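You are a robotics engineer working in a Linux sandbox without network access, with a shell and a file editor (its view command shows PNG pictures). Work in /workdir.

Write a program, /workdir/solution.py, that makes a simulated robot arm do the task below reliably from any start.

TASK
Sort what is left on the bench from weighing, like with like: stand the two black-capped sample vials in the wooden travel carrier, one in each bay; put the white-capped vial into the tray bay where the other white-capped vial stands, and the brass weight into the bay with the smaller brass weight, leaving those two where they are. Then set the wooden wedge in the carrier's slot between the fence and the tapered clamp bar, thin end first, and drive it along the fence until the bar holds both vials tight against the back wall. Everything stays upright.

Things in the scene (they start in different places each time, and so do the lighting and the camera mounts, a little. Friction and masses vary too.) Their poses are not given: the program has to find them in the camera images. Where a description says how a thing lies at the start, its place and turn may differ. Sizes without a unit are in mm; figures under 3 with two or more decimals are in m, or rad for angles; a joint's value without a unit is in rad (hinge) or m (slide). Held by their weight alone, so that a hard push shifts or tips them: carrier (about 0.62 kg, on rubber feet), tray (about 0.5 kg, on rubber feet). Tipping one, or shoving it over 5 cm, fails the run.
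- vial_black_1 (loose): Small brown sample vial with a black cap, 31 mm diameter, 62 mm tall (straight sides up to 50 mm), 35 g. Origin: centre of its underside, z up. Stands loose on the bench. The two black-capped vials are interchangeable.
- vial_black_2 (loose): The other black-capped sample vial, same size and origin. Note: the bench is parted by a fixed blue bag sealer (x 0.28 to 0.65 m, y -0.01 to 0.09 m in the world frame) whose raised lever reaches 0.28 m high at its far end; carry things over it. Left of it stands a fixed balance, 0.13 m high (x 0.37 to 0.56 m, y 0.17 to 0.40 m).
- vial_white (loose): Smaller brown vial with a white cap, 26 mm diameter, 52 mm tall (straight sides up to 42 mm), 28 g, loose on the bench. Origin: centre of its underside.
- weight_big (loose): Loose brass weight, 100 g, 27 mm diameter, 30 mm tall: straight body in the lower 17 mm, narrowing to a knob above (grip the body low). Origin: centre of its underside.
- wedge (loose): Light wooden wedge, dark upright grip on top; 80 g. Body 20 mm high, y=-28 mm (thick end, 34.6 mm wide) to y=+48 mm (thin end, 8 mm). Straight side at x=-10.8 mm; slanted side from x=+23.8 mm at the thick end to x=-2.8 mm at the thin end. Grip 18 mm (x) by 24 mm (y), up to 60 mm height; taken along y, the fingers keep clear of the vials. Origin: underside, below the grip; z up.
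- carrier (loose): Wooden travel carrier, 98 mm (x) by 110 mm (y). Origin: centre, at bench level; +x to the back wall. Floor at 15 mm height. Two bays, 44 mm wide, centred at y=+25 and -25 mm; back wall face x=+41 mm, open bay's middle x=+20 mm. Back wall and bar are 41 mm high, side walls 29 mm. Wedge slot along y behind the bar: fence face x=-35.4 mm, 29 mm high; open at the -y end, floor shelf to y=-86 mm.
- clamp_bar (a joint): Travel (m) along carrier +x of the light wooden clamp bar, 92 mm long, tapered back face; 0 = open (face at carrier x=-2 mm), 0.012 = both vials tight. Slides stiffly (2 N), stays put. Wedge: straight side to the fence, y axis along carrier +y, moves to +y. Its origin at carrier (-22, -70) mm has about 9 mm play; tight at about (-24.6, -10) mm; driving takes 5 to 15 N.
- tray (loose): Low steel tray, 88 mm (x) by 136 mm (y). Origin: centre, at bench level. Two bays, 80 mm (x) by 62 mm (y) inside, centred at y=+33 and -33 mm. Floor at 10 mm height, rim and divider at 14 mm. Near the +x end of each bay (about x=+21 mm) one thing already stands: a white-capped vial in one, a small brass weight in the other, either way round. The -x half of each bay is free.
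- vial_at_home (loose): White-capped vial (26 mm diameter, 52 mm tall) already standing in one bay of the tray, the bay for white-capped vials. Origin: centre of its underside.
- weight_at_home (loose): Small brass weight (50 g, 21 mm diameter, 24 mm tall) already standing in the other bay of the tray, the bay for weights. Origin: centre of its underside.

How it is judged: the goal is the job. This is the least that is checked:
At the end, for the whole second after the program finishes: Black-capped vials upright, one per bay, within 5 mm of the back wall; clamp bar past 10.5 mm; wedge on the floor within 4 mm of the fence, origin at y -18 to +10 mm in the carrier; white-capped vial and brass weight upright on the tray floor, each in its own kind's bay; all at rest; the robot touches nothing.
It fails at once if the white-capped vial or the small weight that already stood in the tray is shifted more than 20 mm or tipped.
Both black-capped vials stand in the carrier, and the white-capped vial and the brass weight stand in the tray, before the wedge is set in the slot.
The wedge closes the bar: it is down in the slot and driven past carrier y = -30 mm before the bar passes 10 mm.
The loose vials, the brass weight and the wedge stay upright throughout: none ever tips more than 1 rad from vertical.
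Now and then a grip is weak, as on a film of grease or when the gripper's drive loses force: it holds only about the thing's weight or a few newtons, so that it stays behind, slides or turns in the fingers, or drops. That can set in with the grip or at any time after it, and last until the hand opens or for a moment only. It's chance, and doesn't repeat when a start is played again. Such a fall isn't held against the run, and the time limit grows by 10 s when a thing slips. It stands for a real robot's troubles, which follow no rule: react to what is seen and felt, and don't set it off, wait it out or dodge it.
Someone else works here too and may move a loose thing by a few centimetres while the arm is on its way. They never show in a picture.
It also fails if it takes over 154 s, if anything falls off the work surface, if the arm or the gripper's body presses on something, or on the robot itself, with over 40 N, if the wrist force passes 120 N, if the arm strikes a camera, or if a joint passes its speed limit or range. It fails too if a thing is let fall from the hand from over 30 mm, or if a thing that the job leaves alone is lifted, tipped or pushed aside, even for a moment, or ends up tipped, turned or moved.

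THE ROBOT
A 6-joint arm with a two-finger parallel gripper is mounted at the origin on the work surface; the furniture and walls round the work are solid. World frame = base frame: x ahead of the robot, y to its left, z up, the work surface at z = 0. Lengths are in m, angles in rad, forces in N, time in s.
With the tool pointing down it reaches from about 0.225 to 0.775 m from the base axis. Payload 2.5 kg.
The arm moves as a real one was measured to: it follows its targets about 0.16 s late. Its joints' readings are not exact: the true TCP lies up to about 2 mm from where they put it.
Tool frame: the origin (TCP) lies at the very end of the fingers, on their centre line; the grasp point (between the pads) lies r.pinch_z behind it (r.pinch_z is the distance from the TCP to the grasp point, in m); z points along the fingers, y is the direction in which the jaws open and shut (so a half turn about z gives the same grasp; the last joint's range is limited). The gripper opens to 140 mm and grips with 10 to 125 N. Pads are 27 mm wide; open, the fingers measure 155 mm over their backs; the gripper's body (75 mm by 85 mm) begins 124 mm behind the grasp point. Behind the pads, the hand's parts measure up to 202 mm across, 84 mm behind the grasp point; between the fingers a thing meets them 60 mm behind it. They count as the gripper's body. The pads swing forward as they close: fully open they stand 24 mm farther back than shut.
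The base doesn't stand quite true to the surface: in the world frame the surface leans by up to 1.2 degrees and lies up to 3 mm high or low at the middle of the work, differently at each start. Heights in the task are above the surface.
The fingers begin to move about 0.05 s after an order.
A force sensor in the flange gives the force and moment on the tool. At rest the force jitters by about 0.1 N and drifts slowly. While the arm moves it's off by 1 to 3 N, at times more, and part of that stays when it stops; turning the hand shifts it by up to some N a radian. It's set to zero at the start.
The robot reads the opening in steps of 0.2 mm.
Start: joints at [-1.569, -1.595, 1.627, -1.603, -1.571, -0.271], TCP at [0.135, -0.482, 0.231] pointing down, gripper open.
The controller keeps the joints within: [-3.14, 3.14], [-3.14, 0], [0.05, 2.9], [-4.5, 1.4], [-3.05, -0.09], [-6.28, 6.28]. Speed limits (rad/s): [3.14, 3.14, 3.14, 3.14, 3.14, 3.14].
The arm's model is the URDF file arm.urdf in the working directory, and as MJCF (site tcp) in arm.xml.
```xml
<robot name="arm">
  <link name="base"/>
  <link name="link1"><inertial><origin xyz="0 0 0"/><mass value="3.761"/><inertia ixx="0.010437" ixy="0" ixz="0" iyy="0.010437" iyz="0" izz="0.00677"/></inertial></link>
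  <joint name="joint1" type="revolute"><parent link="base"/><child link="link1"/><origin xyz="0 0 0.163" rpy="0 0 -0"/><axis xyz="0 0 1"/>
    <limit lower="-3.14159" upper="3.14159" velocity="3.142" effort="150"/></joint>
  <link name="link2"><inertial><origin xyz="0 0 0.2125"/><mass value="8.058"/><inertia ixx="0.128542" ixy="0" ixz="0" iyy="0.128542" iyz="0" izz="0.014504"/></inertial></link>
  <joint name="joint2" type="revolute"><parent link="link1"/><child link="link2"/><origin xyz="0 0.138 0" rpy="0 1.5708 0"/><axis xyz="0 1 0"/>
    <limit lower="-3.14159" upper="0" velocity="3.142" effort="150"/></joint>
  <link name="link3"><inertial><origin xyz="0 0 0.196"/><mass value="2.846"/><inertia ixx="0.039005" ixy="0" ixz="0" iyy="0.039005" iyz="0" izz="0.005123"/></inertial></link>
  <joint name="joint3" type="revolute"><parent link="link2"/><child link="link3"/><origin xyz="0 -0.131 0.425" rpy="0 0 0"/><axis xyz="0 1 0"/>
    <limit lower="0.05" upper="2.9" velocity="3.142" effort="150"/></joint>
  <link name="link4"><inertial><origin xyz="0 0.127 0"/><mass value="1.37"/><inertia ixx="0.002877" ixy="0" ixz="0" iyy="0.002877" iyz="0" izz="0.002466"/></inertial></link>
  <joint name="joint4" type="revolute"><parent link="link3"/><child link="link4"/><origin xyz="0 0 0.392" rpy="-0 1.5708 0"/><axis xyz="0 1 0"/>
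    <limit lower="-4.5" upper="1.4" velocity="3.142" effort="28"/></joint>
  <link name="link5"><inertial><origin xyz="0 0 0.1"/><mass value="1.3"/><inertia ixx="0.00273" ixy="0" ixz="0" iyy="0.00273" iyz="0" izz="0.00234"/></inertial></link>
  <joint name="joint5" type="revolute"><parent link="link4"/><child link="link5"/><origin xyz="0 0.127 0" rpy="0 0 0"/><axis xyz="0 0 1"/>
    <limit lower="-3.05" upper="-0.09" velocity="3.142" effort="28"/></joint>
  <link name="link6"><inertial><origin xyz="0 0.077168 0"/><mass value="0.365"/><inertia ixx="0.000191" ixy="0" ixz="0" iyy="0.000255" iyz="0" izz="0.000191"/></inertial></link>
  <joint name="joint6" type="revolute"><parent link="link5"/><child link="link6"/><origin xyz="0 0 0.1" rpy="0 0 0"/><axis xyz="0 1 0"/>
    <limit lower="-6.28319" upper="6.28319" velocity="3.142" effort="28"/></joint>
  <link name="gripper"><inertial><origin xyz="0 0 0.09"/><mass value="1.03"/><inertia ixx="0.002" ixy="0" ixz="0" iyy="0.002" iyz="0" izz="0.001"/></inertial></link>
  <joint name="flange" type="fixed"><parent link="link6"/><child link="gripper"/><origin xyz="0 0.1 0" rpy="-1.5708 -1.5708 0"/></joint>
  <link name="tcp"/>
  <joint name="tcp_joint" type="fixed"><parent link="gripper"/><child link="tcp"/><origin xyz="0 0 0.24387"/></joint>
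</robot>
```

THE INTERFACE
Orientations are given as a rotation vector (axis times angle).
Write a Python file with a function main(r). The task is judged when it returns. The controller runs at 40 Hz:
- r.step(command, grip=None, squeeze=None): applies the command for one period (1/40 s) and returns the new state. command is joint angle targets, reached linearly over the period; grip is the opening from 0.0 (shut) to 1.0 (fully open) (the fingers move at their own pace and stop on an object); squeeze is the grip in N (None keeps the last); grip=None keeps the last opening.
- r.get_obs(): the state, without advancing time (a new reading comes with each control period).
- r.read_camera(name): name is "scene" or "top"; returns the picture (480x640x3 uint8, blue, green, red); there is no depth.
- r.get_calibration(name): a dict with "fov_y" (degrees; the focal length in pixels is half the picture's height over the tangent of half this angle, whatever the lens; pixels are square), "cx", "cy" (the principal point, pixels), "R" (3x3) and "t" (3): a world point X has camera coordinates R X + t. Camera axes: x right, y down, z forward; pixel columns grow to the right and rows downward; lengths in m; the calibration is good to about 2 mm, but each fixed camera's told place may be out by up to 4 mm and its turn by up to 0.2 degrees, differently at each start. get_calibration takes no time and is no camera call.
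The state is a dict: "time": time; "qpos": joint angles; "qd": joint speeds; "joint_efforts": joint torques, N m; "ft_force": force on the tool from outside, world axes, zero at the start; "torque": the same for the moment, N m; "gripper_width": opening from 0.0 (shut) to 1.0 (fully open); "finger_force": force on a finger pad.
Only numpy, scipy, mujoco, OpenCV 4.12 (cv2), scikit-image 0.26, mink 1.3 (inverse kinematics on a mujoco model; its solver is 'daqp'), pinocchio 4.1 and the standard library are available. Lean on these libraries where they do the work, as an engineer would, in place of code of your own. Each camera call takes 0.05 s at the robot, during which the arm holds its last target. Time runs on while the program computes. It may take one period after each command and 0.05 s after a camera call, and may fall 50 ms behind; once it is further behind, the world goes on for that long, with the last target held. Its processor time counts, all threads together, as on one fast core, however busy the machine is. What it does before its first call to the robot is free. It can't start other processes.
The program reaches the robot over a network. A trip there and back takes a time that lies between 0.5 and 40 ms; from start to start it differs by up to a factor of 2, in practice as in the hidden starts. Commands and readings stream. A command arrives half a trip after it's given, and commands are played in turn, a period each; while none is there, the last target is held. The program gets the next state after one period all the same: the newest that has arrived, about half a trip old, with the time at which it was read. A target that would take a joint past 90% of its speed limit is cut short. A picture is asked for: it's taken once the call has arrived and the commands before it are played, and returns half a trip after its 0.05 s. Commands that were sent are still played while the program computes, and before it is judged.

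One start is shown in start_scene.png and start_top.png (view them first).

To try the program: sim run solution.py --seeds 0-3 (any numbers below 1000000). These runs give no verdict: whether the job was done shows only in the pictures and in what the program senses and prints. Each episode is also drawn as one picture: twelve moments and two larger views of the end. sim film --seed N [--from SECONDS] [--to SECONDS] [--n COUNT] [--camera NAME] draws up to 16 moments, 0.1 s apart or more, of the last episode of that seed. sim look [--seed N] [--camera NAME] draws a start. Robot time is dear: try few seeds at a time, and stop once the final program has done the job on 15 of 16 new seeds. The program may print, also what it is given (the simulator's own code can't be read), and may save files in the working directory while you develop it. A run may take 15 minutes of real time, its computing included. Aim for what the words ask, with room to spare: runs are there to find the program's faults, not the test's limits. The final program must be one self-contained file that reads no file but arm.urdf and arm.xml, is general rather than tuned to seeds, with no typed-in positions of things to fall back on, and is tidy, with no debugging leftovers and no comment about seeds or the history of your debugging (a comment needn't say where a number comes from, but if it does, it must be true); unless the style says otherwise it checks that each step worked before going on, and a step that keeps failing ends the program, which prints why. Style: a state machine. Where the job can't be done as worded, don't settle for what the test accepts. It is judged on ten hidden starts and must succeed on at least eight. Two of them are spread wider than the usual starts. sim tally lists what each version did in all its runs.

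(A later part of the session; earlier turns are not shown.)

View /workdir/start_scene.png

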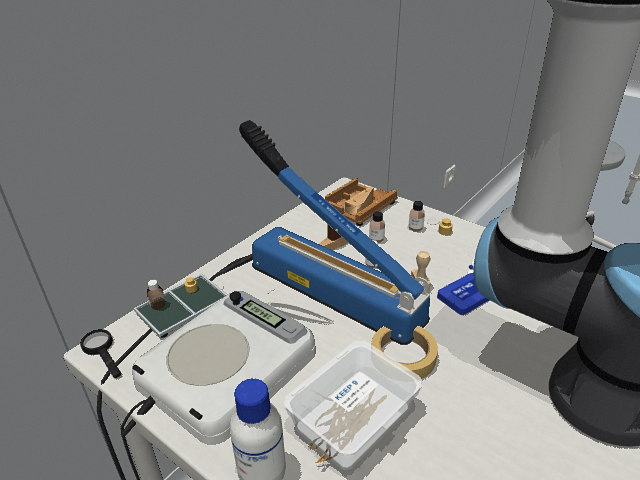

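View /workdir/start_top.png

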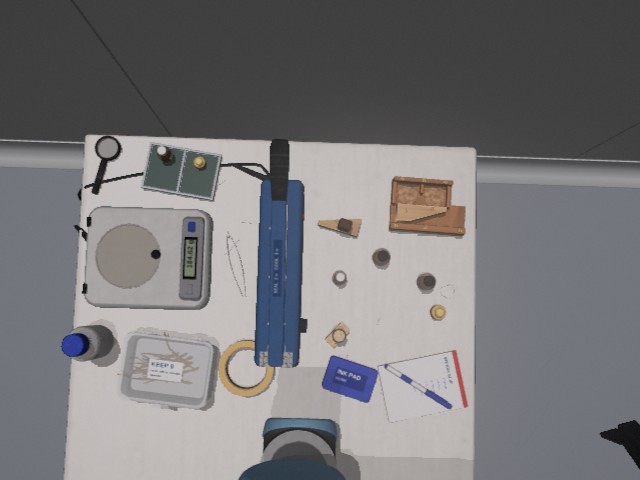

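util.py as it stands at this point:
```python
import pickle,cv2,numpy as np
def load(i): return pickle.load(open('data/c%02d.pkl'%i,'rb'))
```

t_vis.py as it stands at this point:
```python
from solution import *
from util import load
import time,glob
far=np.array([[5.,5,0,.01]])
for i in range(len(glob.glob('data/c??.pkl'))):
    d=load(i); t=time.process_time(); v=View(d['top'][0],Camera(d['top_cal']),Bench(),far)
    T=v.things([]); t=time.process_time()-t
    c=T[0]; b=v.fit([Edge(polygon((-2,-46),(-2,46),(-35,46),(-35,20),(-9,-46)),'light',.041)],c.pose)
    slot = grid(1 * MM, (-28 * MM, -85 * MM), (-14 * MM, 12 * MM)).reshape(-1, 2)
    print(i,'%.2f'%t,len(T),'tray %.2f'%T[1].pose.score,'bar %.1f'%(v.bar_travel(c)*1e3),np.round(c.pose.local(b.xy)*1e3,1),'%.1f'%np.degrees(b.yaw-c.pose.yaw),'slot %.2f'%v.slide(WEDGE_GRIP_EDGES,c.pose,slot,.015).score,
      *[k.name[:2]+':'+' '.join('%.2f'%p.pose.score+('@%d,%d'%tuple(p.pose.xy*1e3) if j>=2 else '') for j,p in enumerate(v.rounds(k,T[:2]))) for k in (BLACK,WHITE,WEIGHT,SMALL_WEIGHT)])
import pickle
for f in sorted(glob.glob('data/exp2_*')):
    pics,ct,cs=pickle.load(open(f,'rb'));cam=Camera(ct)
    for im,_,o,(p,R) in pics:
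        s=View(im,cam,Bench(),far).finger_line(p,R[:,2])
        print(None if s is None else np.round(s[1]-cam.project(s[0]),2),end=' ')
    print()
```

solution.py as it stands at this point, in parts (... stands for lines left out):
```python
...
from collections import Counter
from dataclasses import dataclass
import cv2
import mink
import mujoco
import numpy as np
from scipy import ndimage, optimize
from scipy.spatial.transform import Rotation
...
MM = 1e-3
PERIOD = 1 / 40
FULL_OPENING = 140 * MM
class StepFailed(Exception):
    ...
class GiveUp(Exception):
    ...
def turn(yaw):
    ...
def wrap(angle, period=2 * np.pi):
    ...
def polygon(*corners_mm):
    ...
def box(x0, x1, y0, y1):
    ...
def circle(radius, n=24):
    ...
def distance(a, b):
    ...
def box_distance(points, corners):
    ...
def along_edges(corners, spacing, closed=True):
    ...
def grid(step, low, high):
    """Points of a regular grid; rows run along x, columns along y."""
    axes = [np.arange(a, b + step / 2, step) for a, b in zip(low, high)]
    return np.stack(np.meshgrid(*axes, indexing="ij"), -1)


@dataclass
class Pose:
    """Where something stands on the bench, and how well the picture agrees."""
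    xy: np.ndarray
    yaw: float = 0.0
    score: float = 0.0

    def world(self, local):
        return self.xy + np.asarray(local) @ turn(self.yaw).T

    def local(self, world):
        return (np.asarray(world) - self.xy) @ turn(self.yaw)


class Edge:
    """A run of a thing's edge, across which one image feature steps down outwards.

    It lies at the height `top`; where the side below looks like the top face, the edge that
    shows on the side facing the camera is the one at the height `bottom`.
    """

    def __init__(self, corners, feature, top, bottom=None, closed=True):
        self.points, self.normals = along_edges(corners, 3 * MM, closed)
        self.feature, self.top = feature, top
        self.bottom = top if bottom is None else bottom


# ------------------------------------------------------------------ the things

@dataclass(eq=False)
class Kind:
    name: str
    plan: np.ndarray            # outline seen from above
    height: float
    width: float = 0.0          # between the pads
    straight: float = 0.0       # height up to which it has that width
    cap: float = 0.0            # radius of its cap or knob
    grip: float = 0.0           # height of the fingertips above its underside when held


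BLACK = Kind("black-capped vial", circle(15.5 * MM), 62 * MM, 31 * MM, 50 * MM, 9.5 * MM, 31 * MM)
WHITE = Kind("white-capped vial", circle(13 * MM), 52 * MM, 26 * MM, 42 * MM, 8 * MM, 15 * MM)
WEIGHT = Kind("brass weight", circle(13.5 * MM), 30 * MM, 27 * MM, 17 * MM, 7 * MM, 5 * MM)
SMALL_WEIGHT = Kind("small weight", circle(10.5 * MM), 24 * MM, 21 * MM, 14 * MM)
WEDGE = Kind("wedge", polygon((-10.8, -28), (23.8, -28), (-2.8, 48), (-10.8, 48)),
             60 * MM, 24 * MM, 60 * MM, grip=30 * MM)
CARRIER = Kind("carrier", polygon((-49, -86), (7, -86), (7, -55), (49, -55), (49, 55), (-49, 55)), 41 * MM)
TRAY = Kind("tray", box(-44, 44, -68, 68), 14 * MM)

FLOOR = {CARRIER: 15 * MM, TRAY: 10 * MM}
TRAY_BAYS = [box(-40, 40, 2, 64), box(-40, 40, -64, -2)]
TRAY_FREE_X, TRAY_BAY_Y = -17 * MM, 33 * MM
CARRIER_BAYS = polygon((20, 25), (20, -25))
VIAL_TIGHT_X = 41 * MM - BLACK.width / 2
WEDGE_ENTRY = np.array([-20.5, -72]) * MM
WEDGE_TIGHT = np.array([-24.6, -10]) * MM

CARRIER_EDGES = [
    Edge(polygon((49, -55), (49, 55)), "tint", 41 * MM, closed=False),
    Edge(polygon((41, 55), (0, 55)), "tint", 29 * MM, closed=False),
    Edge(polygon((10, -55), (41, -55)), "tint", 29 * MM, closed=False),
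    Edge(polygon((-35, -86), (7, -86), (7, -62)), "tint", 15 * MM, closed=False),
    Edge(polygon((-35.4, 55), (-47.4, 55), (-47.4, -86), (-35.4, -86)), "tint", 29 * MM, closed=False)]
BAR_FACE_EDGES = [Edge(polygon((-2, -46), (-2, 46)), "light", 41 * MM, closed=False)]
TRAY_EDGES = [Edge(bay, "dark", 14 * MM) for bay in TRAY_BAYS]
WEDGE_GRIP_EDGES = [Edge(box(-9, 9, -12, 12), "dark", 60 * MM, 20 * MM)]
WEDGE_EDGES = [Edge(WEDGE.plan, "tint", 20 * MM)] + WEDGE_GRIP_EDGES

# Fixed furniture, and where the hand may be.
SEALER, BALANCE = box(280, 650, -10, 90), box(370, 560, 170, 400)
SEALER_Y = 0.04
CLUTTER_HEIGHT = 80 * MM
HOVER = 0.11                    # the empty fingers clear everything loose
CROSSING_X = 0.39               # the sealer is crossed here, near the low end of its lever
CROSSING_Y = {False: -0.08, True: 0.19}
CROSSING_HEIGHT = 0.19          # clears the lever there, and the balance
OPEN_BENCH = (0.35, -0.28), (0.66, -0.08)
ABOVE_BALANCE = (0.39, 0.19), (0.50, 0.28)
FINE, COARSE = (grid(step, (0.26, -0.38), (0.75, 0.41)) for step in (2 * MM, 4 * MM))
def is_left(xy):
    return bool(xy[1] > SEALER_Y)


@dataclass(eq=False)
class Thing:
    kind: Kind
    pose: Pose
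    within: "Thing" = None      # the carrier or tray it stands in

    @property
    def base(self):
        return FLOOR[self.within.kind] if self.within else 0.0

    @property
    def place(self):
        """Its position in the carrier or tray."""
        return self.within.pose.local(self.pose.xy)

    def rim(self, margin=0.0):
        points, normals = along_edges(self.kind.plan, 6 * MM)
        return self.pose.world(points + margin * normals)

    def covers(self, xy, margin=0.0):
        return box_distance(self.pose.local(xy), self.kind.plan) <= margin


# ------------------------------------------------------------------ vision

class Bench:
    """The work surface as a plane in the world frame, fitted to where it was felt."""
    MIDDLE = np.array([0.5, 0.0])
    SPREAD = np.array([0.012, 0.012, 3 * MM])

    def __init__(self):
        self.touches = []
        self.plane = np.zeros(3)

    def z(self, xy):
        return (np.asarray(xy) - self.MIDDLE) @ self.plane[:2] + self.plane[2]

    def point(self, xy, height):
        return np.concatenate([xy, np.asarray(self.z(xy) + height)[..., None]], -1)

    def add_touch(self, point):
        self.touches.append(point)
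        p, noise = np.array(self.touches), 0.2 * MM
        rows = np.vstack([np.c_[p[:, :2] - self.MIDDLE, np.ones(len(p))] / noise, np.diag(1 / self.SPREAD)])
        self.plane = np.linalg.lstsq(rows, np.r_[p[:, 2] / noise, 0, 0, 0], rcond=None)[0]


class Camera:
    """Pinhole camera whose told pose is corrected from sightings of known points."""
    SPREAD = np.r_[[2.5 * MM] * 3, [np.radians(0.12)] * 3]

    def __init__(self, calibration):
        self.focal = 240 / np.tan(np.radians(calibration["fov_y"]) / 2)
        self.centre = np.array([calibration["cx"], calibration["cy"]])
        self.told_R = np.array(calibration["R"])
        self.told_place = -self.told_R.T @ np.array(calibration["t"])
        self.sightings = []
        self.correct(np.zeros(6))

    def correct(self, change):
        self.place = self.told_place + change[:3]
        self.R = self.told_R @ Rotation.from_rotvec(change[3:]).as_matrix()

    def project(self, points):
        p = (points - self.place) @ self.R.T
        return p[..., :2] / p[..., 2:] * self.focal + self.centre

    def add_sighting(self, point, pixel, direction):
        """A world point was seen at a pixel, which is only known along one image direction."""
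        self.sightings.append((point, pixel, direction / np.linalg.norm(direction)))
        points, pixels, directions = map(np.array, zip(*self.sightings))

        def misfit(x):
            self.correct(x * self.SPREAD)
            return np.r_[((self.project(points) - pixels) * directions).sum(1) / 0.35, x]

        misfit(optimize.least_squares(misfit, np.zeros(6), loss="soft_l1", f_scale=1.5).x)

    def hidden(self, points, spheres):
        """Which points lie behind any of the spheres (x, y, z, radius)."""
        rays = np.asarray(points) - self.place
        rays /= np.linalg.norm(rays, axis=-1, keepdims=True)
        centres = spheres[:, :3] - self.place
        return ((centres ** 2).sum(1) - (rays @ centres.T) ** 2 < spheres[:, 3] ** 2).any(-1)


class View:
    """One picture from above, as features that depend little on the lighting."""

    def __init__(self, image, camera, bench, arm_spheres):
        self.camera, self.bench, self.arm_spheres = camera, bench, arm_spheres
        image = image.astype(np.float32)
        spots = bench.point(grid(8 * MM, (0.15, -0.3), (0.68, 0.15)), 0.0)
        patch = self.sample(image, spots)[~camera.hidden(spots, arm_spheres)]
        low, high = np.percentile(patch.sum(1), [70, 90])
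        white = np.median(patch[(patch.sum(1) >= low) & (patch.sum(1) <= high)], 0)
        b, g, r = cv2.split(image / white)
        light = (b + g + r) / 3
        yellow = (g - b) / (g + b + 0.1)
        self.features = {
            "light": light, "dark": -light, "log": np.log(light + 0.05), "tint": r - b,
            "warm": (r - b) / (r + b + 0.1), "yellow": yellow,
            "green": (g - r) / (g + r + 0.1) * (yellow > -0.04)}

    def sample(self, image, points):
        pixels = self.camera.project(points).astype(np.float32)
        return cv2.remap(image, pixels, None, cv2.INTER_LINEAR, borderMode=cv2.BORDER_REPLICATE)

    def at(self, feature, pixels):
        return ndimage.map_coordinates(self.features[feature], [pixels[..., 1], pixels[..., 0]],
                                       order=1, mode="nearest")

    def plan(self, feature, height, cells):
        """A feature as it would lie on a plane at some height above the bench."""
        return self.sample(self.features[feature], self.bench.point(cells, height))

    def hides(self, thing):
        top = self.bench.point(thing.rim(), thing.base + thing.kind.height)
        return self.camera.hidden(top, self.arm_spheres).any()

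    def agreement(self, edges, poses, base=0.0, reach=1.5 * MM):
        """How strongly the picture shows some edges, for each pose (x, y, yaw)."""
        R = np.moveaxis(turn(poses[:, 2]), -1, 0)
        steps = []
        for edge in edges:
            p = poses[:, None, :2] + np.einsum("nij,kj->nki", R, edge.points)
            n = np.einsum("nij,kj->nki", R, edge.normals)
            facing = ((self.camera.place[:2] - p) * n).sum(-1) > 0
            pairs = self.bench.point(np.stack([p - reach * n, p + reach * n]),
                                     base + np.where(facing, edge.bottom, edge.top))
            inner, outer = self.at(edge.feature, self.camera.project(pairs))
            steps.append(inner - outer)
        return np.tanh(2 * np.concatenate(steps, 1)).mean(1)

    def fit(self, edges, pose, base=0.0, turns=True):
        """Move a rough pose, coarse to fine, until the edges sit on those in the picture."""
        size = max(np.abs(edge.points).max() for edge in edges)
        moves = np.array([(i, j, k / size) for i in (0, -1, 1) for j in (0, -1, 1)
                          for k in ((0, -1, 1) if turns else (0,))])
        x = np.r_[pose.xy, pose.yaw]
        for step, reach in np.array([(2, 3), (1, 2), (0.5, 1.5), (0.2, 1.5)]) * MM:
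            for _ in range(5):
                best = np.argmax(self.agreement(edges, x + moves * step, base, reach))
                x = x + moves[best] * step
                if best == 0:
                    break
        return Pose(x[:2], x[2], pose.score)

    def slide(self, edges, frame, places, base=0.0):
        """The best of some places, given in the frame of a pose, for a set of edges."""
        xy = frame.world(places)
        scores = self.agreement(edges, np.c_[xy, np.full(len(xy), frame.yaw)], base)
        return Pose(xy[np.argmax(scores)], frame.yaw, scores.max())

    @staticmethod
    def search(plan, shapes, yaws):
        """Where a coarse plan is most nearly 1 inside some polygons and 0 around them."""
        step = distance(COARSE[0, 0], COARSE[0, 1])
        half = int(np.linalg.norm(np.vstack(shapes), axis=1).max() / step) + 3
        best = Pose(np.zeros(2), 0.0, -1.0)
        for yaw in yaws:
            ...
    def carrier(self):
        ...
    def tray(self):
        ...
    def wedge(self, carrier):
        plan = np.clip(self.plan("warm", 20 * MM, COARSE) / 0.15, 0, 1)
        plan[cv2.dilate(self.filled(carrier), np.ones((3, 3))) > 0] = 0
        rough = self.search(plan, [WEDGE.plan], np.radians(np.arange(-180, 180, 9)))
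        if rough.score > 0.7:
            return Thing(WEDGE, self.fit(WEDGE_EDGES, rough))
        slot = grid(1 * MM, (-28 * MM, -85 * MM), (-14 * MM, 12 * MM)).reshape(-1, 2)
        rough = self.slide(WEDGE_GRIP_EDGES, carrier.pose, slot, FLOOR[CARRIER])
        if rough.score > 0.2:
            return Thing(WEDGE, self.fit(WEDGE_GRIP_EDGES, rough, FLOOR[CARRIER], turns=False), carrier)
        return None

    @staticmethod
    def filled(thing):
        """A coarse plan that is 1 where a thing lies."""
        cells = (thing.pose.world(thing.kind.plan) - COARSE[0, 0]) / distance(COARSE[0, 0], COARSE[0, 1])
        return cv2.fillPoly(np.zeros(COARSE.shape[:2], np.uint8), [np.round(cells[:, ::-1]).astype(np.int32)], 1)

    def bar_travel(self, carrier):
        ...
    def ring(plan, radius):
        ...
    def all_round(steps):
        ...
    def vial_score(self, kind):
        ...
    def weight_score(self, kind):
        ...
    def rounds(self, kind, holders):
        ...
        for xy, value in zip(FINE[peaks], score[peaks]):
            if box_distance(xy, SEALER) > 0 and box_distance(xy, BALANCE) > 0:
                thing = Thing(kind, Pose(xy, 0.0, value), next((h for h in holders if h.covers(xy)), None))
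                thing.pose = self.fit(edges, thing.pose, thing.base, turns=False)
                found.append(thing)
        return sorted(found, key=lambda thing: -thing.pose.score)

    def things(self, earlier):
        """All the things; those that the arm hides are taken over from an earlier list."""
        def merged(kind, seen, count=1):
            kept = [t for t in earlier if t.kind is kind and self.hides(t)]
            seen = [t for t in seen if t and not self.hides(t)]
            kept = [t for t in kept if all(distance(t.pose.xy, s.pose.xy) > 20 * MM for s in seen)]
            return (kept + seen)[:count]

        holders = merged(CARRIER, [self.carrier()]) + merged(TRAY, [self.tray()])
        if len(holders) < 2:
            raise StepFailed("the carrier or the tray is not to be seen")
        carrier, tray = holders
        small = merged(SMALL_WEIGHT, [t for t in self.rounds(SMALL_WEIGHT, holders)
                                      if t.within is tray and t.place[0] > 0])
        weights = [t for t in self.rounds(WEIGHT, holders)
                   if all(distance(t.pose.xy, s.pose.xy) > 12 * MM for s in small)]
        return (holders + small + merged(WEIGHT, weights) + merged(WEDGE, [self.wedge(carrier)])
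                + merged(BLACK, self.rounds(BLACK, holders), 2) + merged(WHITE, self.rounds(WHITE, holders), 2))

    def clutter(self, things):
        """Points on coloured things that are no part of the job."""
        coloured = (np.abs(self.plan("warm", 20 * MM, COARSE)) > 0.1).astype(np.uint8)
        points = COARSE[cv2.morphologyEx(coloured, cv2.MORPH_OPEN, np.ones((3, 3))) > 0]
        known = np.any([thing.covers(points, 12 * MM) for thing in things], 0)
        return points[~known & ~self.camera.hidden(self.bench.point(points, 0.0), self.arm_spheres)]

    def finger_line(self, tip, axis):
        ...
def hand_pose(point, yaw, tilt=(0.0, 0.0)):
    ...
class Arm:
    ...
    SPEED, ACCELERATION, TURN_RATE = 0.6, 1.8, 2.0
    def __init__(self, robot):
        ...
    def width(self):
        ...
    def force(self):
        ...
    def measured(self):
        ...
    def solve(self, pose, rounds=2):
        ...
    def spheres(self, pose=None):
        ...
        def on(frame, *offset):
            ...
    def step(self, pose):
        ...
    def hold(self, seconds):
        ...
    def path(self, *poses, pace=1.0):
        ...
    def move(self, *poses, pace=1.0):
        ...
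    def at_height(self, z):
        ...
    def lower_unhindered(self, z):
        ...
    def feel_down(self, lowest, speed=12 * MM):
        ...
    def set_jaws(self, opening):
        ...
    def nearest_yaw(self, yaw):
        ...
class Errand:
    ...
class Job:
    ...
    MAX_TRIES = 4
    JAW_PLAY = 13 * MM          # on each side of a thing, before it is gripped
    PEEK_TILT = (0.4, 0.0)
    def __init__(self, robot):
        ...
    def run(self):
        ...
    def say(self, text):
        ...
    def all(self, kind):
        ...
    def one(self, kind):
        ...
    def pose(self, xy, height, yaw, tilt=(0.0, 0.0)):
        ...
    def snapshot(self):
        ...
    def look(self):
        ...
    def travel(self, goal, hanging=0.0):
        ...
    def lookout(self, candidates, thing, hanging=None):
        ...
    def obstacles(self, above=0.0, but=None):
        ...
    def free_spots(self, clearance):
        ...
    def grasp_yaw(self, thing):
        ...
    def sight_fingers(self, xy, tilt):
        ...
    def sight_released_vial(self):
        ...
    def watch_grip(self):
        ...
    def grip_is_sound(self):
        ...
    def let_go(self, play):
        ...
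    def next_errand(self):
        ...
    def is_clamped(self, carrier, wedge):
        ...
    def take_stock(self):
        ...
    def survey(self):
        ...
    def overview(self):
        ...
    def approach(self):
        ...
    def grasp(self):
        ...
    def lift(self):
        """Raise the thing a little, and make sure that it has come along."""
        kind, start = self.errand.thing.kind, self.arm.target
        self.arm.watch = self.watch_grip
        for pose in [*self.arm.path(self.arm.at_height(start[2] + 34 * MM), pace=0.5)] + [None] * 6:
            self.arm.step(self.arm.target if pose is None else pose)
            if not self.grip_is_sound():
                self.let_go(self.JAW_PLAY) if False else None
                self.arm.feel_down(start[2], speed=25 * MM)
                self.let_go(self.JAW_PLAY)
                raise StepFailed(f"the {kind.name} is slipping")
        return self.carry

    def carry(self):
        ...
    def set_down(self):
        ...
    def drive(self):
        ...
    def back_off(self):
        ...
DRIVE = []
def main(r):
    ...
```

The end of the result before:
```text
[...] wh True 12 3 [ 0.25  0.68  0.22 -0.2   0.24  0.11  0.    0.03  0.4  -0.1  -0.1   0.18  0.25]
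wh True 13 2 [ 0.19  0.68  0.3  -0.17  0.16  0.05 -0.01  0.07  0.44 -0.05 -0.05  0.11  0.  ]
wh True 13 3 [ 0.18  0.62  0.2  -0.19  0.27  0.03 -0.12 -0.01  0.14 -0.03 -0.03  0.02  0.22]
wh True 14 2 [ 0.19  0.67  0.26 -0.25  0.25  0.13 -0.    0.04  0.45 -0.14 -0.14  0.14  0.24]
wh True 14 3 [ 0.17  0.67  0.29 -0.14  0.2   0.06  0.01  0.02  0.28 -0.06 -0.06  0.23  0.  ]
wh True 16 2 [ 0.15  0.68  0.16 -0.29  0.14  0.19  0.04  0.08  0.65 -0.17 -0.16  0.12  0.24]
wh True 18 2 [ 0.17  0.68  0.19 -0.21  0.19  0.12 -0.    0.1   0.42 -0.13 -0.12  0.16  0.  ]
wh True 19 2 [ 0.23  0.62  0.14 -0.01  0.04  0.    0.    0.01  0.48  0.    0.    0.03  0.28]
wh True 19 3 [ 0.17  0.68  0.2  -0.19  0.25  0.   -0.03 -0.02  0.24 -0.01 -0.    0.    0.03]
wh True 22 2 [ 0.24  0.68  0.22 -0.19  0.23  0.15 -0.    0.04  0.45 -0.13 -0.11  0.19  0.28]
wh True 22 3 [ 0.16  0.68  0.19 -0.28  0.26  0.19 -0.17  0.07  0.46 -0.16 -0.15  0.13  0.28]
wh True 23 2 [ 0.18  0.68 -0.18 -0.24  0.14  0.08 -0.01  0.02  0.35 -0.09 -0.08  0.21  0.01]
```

```bash
cd /workdir; cat > ed.py <<'E'
def sub(a,b,f='solution.py'):
    s=open(f).read(); assert s.count(a)==1,(s.count(a),a); open(f,'w').write(s.replace(a,b))
def between(a,b,new,f='solution.py'):
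    s=open(f).read(); i=s.index(a); j=s.index(b,i); open(f,'w').write(s[:i]+new+s[j:])
E
cat > e1.py <<'E'
from ed import *
sub('''(-35.4, -86)), "tint", 29 * MM, closed=False)]
''','''(-35.4, -86)), "tint", 29 * MM, closed=False),
    *(Edge(circle(2.8 * MM, 16) + np.array([x, y]) * MM, "brass", z * MM)       # screw heads
      for x, z, ys in ((45, 41, (40, 0, -40)), (-41.4, 29, (45, -10, -75))) for y in ys)]
''')
sub('''"log": np.log(light + 0.05), "tint": r - b,
            "warm": (r - b) / (r + b + 0.1), "yellow": yellow,
''','''"shade": -np.log(light + 0.05), "tint": r - b,
            "warm": warm, "yellow": yellow, "brass": 4 * (yellow - 0.6 * warm),
''')
sub('''        yellow = (g - b) / (g + b + 0.1)
''','''        warm, yellow = (r - b) / (r + b + 0.1), (g - b) / (g + b + 0.1)
''')
between('''    @staticmethod
    def ring(''','''    def things(self''','''    def likeness(self, kind, ring):
        """How much the picture looks like an upright vial or weight.

        ring(feature, height, radius) gives a feature at twelve points round the place in question.
        """
        def all_round(steps):
            return np.sort(steps, 0)[:6].mean(0)

        radius = kind.width / 2
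        if kind in (WEIGHT, SMALL_WEIGHT):      # a yellow disc of the right size
            return 2.5 * all_round(ring("yellow", kind.straight, radius - 3 * MM)
                                   - np.abs(ring("yellow", kind.straight, radius + 4 * MM)))
        # An even, colourless cap, darker or lighter than the brown glass all round it.
        sign = 1 if kind is BLACK else -1
        cap = (sign * ring("shade", kind.height, 0.5 * kind.cap)).min(0)
        glass = sign * ring("shade", kind.straight, radius - 2.5 * MM)
        cap_warmth = ring("warm", kind.height, 0.4 * kind.cap).mean(0)
        brown = np.sort(ring("warm", kind.straight, radius - 2.5 * MM), 0)[6:].mean(0) - np.maximum(cap_warmth, 0)
        return (all_round(cap - glass) * np.clip(brown / 0.04, 0, 1)
                * np.clip(2 - np.abs(cap_warmth) / 0.05, 0, 1))

    def rounds(self, kind, holders):
        """Upright vials or weights of one kind, the most convincing first."""
        def ring_everywhere(feature, height, radius):
            plan = self.plan(feature, height, FINE)
            return np.array([cv2.warpAffine(plan, np.array([[1, 0, -dy], [0, 1, -dx]]), plan.shape[::-1],
                                            borderMode=cv2.BORDER_REPLICATE)
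                             for dx, dy in circle(radius / distance(FINE[0, 0], FINE[0, 1]), 12)])

        def ring_round_thing(feature, height, radius):
            points = self.bench.point(thing.pose.xy + circle(radius, 12), thing.base + height)
            return self.at(feature, self.camera.project(points))

        score = self.likeness(kind, ring_everywhere)
        peaks = (score > 0.06) & (score == cv2.dilate(score, np.ones((11, 11))))
        peaks &= (box_distance(FINE, SEALER) > 0) & (box_distance(FINE, BALANCE) > 0)
        found = []
        for xy in FINE[peaks][np.argsort(-score[peaks])[:6]]:
            thing = Thing(kind, Pose(xy), next((h for h in holders if h.covers(xy)), None))
            ray = xy - self.camera.place[:2]        # raised on a floor, it stands nearer the camera
            start = Pose(xy - ray * thing.base / self.camera.place[2])
            thing.pose = self.fit(ROUND_EDGES[kind], start, thing.base, turns=False)
            thing.pose.score = self.likeness(kind, ring_round_thing)
            found.append(thing)
        return sorted((t for t in found if t.pose.score > 0.1), key=lambda t: -t.pose.score)

''')
sub('''WEDGE_EDGES = [''','''ROUND_EDGES = {
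    BLACK: [Edge(circle(BLACK.cap, 36), "shade", BLACK.height, BLACK.straight + 3 * MM),
            Edge(BLACK.plan, "shade", BLACK.straight, 0.0)],
    WHITE: [Edge(circle(WHITE.cap), "light", WHITE.height)],
    WEIGHT: [Edge(WEIGHT.plan, "tint", WEIGHT.straight)],
    SMALL_WEIGHT: [Edge(SMALL_WEIGHT.plan, "tint", SMALL_WEIGHT.straight)]}
WEDGE_EDGES = [''')
sub("polygon((20, 25), (20, -25))","polygon((20.5, 25), (20.5, -25))")
sub("                self.let_go(self.JAW_PLAY) if False else None\n","")
E
python3 e1.py; python3 t_vis.py; cat > t4.py <<'E'
from solution import *
from util import load
far=np.array([[5.,5,0,.01]])
tiles=[]
for i in range(24):
    d=load(i); v=View(d['top'][0],Camera(d['top_cal']),Bench(),far)
    for t in v.things([]):
        if t.kind in (BLACK,WHITE,WEIGHT) and not t.within:
            g=grid(.0004,(-.025,-.025),(.025,.025))[::-1,::-1]
            z=v.sample(d['top'][0],v.bench.point(t.pose.xy+g,t.kind.height)); z=cv2.convertScaleAbs(z,alpha=1.4)
            for p in circle(t.kind.cap/.0004,12): cv2.circle(z,tuple((p+62.5).round().astype(int).tolist()),1,(0,255,0),-1)
            tiles.append(z)
print(len(tiles));tiles+=[tiles[0]*0]*(-len(tiles)%12)
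cv2.imwrite('z.png',np.vstack([np.hstack(tiles[i:i+12]) for i in range(0,len(tiles),12)]))
E
python3 t4.py
```

View /workdir/z.png

```text
0 0.44 9 tray 0.79 bar 1.6 [ 2.4 -0.5] -0.9 slot 0.30 bl:0.41 0.41 0.12@250,153 0.12@309,149 wh:0.86 0.51 br:0.47 0.21 sm:0.38
1 0.44 9 tray 0.82 bar -0.2 [ 0.7 -0.3] -1.0 slot 0.30 bl:0.51 0.45 wh:0.73 0.29 br:0.46 0.18 sm:0.38
2 0.48 9 tray 0.82 bar 1.2 [ 1.7 -1.2] -0.9 slot 0.17 bl:0.46 0.42 wh:0.68 0.58 br:0.45 0.20 sm:0.38 0.10
3 0.41 9 tray 0.81 bar -0.2 [0.2 0.1] -0.9 slot 0.31 bl:0.35 0.19 wh:0.72 0.63 0.10@678,239 br:0.45 0.13 sm:0.41
4 0.38 9 tray 0.74 bar 1.4 [ 2.2 -0.3] -0.9 slot 0.24 bl:0.43 0.34 wh:0.52 0.43 0.16@624,138 0.12@678,232 br:0.54 0.13 sm:0.42
5 0.42 9 tray 0.78 bar 0.4 [ 1.6 -0.7] -0.9 slot 0.22 bl:0.50 0.48 wh:0.51 0.38 br:0.52 0.10 sm:0.42
6 0.43 9 tray 0.79 bar 0.0 [ 0.8 -0.8] -0.9 slot 0.21 bl:0.28 0.24 wh:0.40 0.38 br:0.41 0.13 sm:0.39 0.12
7 0.43 9 tray 0.81 bar 0.2 [0.8 0.1] -1.2 slot 0.29 bl:0.26 0.21 wh:0.73 0.72 0.44@628,136 br:0.48 0.14 sm:0.43
8 0.41 9 tray 0.73 bar 0.4 [1.2 0.2] -0.9 slot 0.22 bl:0.46 0.28 wh:0.55 0.52 br:0.49 0.16 sm:0.39
9 0.46 9 tray 0.82 bar 0.2 [ 1.2 -0. ] -0.9 slot 0.30 bl:0.52 0.44 0.13@323,-64 wh:0.53 0.43 br:0.49 0.16 0.11@347,-70 sm:0.39
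10 0.48 9 tray 0.82 bar 1.2 [ 2.6 -0.3] -1.2 slot 0.28 bl:0.45 0.30 0.10@655,197 wh:0.46 0.32 br:0.42 0.12 sm:0.36 0.10
11 0.48 9 tray 0.80 bar 0.8 [ 1.4 -0.4] -0.9 slot 0.19 bl:0.63 0.57 0.23@613,191 0.11@637,219 wh:0.65 0.59 br:0.47 0.16 sm:0.40
12 0.46 9 tray 0.82 bar 0.6 [1.7 0. ] -1.1 slot 0.28 bl:0.53 0.42 wh:0.68 0.53 0.33@624,153 br:0.48 0.12 sm:0.42 0.10
13 0.48 9 tray 0.81 bar 1.6 [ 2.4 -0.6] -1.0 slot 0.15 bl:0.22 0.20 wh:0.60 0.33 br:0.38 sm:0.38 0.12
14 0.46 9 tray 0.84 bar 0.4 [0.9 0.6] -0.2 slot 0.34 bl:0.42 0.42 wh:0.69 0.36 br:0.44 0.14 sm:0.40
15 0.47 9 tray 0.78 bar 1.0 [ 2.7 -1. ] -1.9 slot 0.16 bl:0.25 0.22 wh:0.46 0.25 br:0.43 sm:0.37 0.14 0.13@311,99
16 0.49 9 tray 0.84 bar 1.0 [1.8 0.3] -1.0 slot 0.15 bl:0.38 0.37 wh:0.76 0.60 br:0.48 0.13 0.11@410,-116 sm:0.43 0.11
17 0.46 9 tray 0.77 bar -0.6 [ 0.2 -0.7] -0.9 slot 0.32 bl:0.30 0.25 wh:0.59 0.44 br:0.37 0.12 sm:0.36 0.12 0.10@490,-53
18 0.50 9 tray 0.81 bar -0.6 [ 0.6 -0.6] -1.5 slot 0.26 bl:0.45 0.32 wh:0.96 0.59 br:0.46 0.19 0.11@421,-63 sm:0.38
19 0.46 9 tray 0.82 bar 1.4 [ 2.1 -0.1] -1.5 slot 0.21 bl:0.46 0.38 0.11@644,-139 wh:0.64 0.52 0.19@624,139 br:0.43 0.13 sm:0.42
20 0.50 9 tray 0.81 bar 0.6 [0.7 1. ] 0.4 slot 0.18 bl:0.34 0.17 0.15@533,-239 0.15@404,-62 wh:0.63 0.37 br:0.20 0.14 sm:0.40 0.13
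21 0.47 9 tray 0.81 bar 1.0 [2.2 0.4] -1.2 slot 0.16 bl:0.47 0.34 wh:0.64 0.34 br:0.38 sm:0.36 0.11
22 0.48 9 tray 0.79 bar 0.6 [1.2 0.1] -1.0 slot 0.13 bl:0.38 0.25 wh:0.76 0.37 br:0.48 0.14 sm:0.41
23 0.43 9 tray 0.80 bar 0.6 [ 1.1 -0.5] -0.9 slot 0.20 bl:0.53 0.51 0.11@636,181 wh:0.63 0.53 0.13@614,-304 br:0.45 0.22 sm:0.36
[-0.04 -0.75] [-0.14 -0.74] [-0.18 -0.62] [-0.17 -0.47] [-0.09 -0.44] [-0.04 -0.65] None None None 
[0.01 0.2 ] [0.01 0.05] [0.01 0.05] [0.03 0.1 ] [0.03 0.15] [0.02 0.4 ] None None None 
95
```

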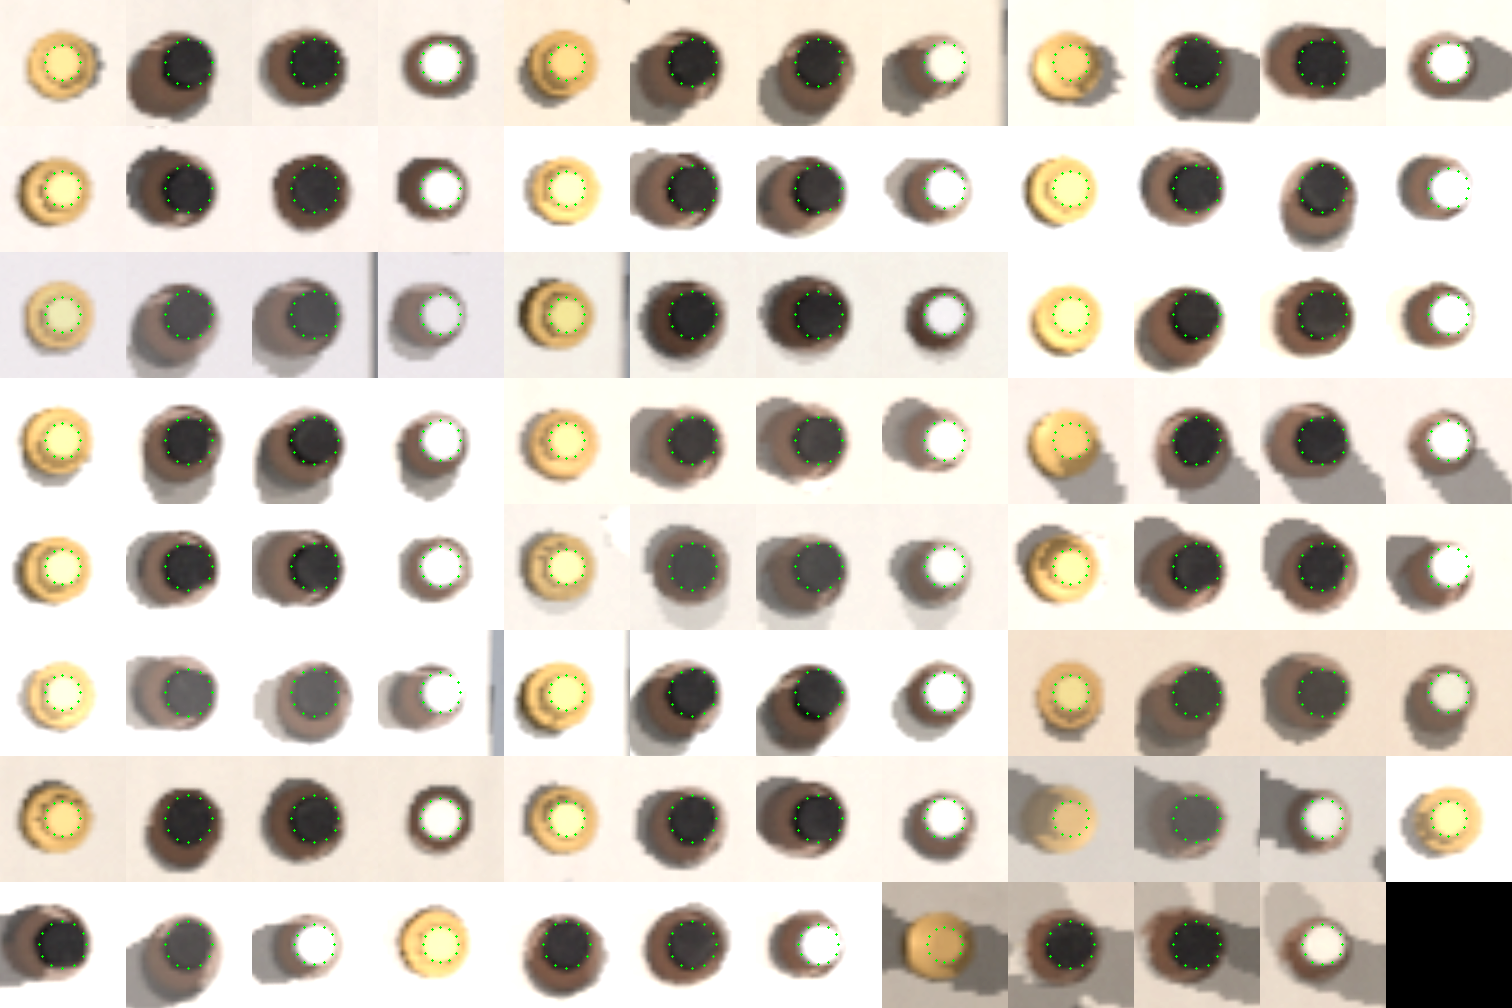

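```bash
cd /workdir; cat > e1.py <<'E'
from ed import *
between('''        brown = np.sort(''','''    def rounds(''','''        warmer = ring("warm", kind.straight, radius - 2.5 * MM) - np.maximum(cap_warmth, 0)
        brown_share = np.clip(warmer / 0.025, 0, 1).mean(0)
        return (all_round(cap - glass) * np.clip((brown_share - 0.2) / 0.35, 0, 1)
                * np.clip(2 - np.abs(cap_warmth) / 0.05, 0, 1))

''')
sub("def rounds(self, kind, holders):","def rounds(self, kind, holders, taken):")
sub("the most convincing first.","the most convincing first, clear of the things in `taken`.")
sub('''        found = []
''','''        for other in taken:
            peaks[peaks] = ~other.covers(FINE[peaks], 4 * MM)
        found = []
''')
between('''        small = merged(SMALL''','''    def clutter''','''        wedge = merged(WEDGE, [self.wedge(carrier)])
        small = merged(SMALL_WEIGHT, [t for t in self.rounds(SMALL_WEIGHT, holders, [carrier])
                                      if t.within is tray and t.place[0] > 0])
        weight = merged(WEIGHT, self.rounds(WEIGHT, holders, [carrier] + wedge + small))
        whites = merged(WHITE, self.rounds(WHITE, holders, [carrier] + wedge), 2)
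        blacks = merged(BLACK, self.rounds(BLACK, holders, [tray] + wedge), 2)
        return holders + wedge + small + weight + whites + blacks

''')
sub("50 * MM, 9.5 * MM","50 * MM, 10 * MM")
sub("if rough.score > 0.2:","if rough.score > 0.25:")
E
python3 e1.py; sed -i 's/v.rounds(k,T\[:2\])/v.rounds(k,T[:2],[T[1] if k is BLACK else T[0],T[2]])/' t_vis.py; python3 t_vis.py | cut -d' ' -f1,3,6,7,11- 
cat > dbg_tail.py <<'E'

# ---- development wrapper
import pickle as _p, time as _t
class _Rec:
    def __init__(s,r): s.r=r; s.log=[]; s.pics=[]; s.job=None
    def __getattr__(s,k): return getattr(s.r,k)
    def step(s,q,**k):
        o=s.r.step(q,**k); s.log.append((o,s.job.arm.target,k)); return o
    def read_camera(s,n):
        im=s.r.read_camera(n); j=s.job
        s.pics.append((j.arm.state['time'],im,j.camera.place.copy(),j.camera.R.copy(),j.bench.plane.copy(),j.arm.spheres())); return im
def main(r):
    rec=_Rec(r); job=Job(rec); rec.job=job
    a=job.camera.add_sighting
    def add(point,pixel,d):
        before=(pixel-job.camera.project(point))@d; a(point,pixel,d); S.append('%.1f'%before)
    S=[]; job.camera.add_sighting=add
    try: job.run()
    finally:
        print('sight',' '.join(S),'plane',np.round(job.bench.plane,4))
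        cal=r.get_calibration('top'); key='%d'%(abs(cal['t'][0])*1e7)
        print('key',key)
        _p.dump(dict(log=rec.log,pics=rec.pics,cal=cal,drive=globals().get('DRIVE')),open('data/run_%s.pkl'%key,'wb'))
E
cat > go.sh <<'E'
cat solution.py dbg_tail.py > dev.py; sim run dev.py --seeds $1
E
time bash go.sh 0-1
```

```text
0 9 bar 1.6 -0.9 slot 0.30 bl:0.40 0.39 wh:0.86 0.51 br:0.47 0.21 sm:0.38
1 9 bar -0.2 -1.0 slot 0.30 bl:0.52 0.44 wh:0.73 0.29 br:0.46 0.18 sm:0.38
2 9 bar 1.2 -0.9 slot 0.17 bl:0.46 0.43 wh:0.68 0.58 br:0.45 0.20 sm:0.38 0.10
3 9 bar -0.2 slot 0.31 bl:0.37 0.19 wh:0.72 0.63 br:0.45 0.13 sm:0.41
4 9 bar 1.4 -0.9 slot 0.24 bl:0.42 0.34 wh:0.52 0.43 br:0.54 0.13 sm:0.42
5 9 bar 0.4 -0.9 slot 0.22 bl:0.50 0.41 wh:0.51 0.38 br:0.52 0.10 sm:0.42
6 9 bar 0.0 -0.9 slot 0.21 bl:0.28 0.24 wh:0.40 0.38 br:0.41 0.13 sm:0.39
7 9 bar 0.2 slot 0.29 bl:0.27 0.20 wh:0.73 0.72 br:0.48 0.14 sm:0.43
8 9 bar 0.4 slot 0.22 bl:0.46 0.28 wh:0.55 0.52 br:0.49 0.16 sm:0.39
9 9 bar 0.2 ] -0.9 slot 0.30 bl:0.52 0.43 wh:0.53 0.43 br:0.49 0.16 0.11@347,-70 sm:0.39
10 9 bar 1.2 -1.2 slot 0.28 bl:0.47 0.31 wh:0.46 0.32 br:0.42 0.12 sm:0.36
11 9 bar 0.8 -0.9 slot 0.19 bl:0.64 0.56 wh:0.65 0.59 br:0.47 0.16 sm:0.40
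12 9 bar 0.6 -1.1 slot 0.28 bl:0.54 0.46 wh:0.68 0.53 br:0.48 0.12 sm:0.42
13 9 bar 1.6 -1.0 slot 0.15 bl:0.21 0.21 wh:0.60 0.33 br:0.38 sm:0.38
14 9 bar 0.4 slot 0.34 bl:0.41 0.41 wh:0.69 0.36 br:0.44 0.14 sm:0.40
15 9 bar 1.0 ] -1.9 slot 0.16 bl:0.27 0.25 wh:0.46 0.25 br:0.43 sm:0.37 0.13
16 9 bar 1.0 slot 0.15 bl:0.40 0.37 wh:0.76 0.60 br:0.48 0.13 0.11@410,-116 sm:0.43 0.11
17 9 bar -0.6 -0.9 slot 0.32 bl:0.30 0.24 wh:0.59 0.44 br:0.37 0.12 sm:0.36 0.10
18 9 bar -0.6 -1.5 slot 0.26 bl:0.47 0.31 wh:0.96 0.59 br:0.46 0.19 0.11@421,-63 sm:0.38
19 9 bar 1.4 -1.5 slot 0.21 bl:0.44 0.38 wh:0.64 0.52 br:0.43 0.13 sm:0.42
20 9 bar 0.6 0.4 slot 0.18 bl:0.17 0.14 wh:0.63 0.37 br:0.20 0.14 sm:0.40 0.13
21 9 bar 1.0 slot 0.16 bl:0.47 0.33 wh:0.64 0.34 br:0.38 sm:0.36 0.11
22 9 bar 0.6 slot 0.13 bl:0.38 0.27 wh:0.76 0.37 br:0.48 0.14 sm:0.41
23 9 bar 0.6 -0.9 slot 0.20 bl:0.51 0.50 wh:0.63 0.53 br:0.45 0.22 sm:0.36
[-0.04 [-0.14 -0.62] [-0.17 [-0.04 -0.65] None None None 
[0.01 ] [0.01 0.05] [0.03 0.15] [0.02 0.4 ] None None None 
seed 0: ran (75.99 s, 6.41 s of it while the program computed)
  peaks (forces smoothed over 0.04 s; joint_speed as a share of its limit): {'wrist_N': 35.17, 'joint_speed': 0.9}
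  printed:
      20.4 s  fetching the black-capped vial
      30.0 s  contact 0.5
      31.9 s  overview: a vial is not to be seen standing anywhere
      32.5 s  overview: a vial is not to be seen standing anywhere
      33.1 s  overview: a vial is not to be seen standing anywhere
      33.7 s  fetching the black-capped vial
      43.1 s  contact 0.5
      44.9 s  overview: a vial is not to be seen standing anywhere
      45.5 s  fetching the white-capped vial
      57.5 s  contact 0.6
      60.5 s  fetching the brass weight
      71.2 s  contact 0.5
      74.2 s  overview: a vial is not to be seen standing anywhere
      74.2 s  giving up: overview keeps failing: a vial is not to be seen standing anywhere
    sight -1.7 0.3 -0.2 -0.0 -0.2 0.2 0.2 0.6 -0.1 -0.2 plane [-0.001   0.0107  0.0017]
    key 82761
seed 1: ran (107.66 s, 7.44 s of it while the program computed)
  peaks (forces smoothed over 0.04 s; joint_speed as a share of its limit): {'wrist_N': 32.81, 'joint_speed': 0.89}
  printed:
      20.7 s  fetching the black-capped vial
      26.0 s  lift: the black-capped vial is slipping
      27.6 s  fetching the black-capped vial
      32.6 s  lift: the black-capped vial is slipping
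      34.2 s  fetching the black-capped vial
      45.5 s  contact 0.5
      48.5 s  fetching the black-capped vial
      59.8 s  contact 0.5
      62.7 s  fetching the white-capped vial
      73.3 s  contact 0.6
      75.0 s  fetching the brass weight
      84.3 s  contact 0.5
      86.0 s  fetching the wedge
      97.4 s  contact 0.6
     103.0 s  wedge driven with 5 N
     105.9 s  bar at 12.0 mm, vials within -0.9 mm of the back wall, wedge at [-23.6  -9.6] mm
     105.9 s  done: everything is sorted and the vials are clamped
    sight 1.4 2.9 -0.1 0.3 0.1 0.0 0.0 0.2 0.3 0.2 -0.1 -0.0 plane [-0.0173 -0.0011 -0.0009]
    key 341
seed 0 drawn, picture: /workdir/pics/film_31_0.png
seed 1 drawn, picture: /workdir/pics/film_31_1.png
2 run

real	2m2.061s
user	0m0.015s
sys	0m0.018s
```

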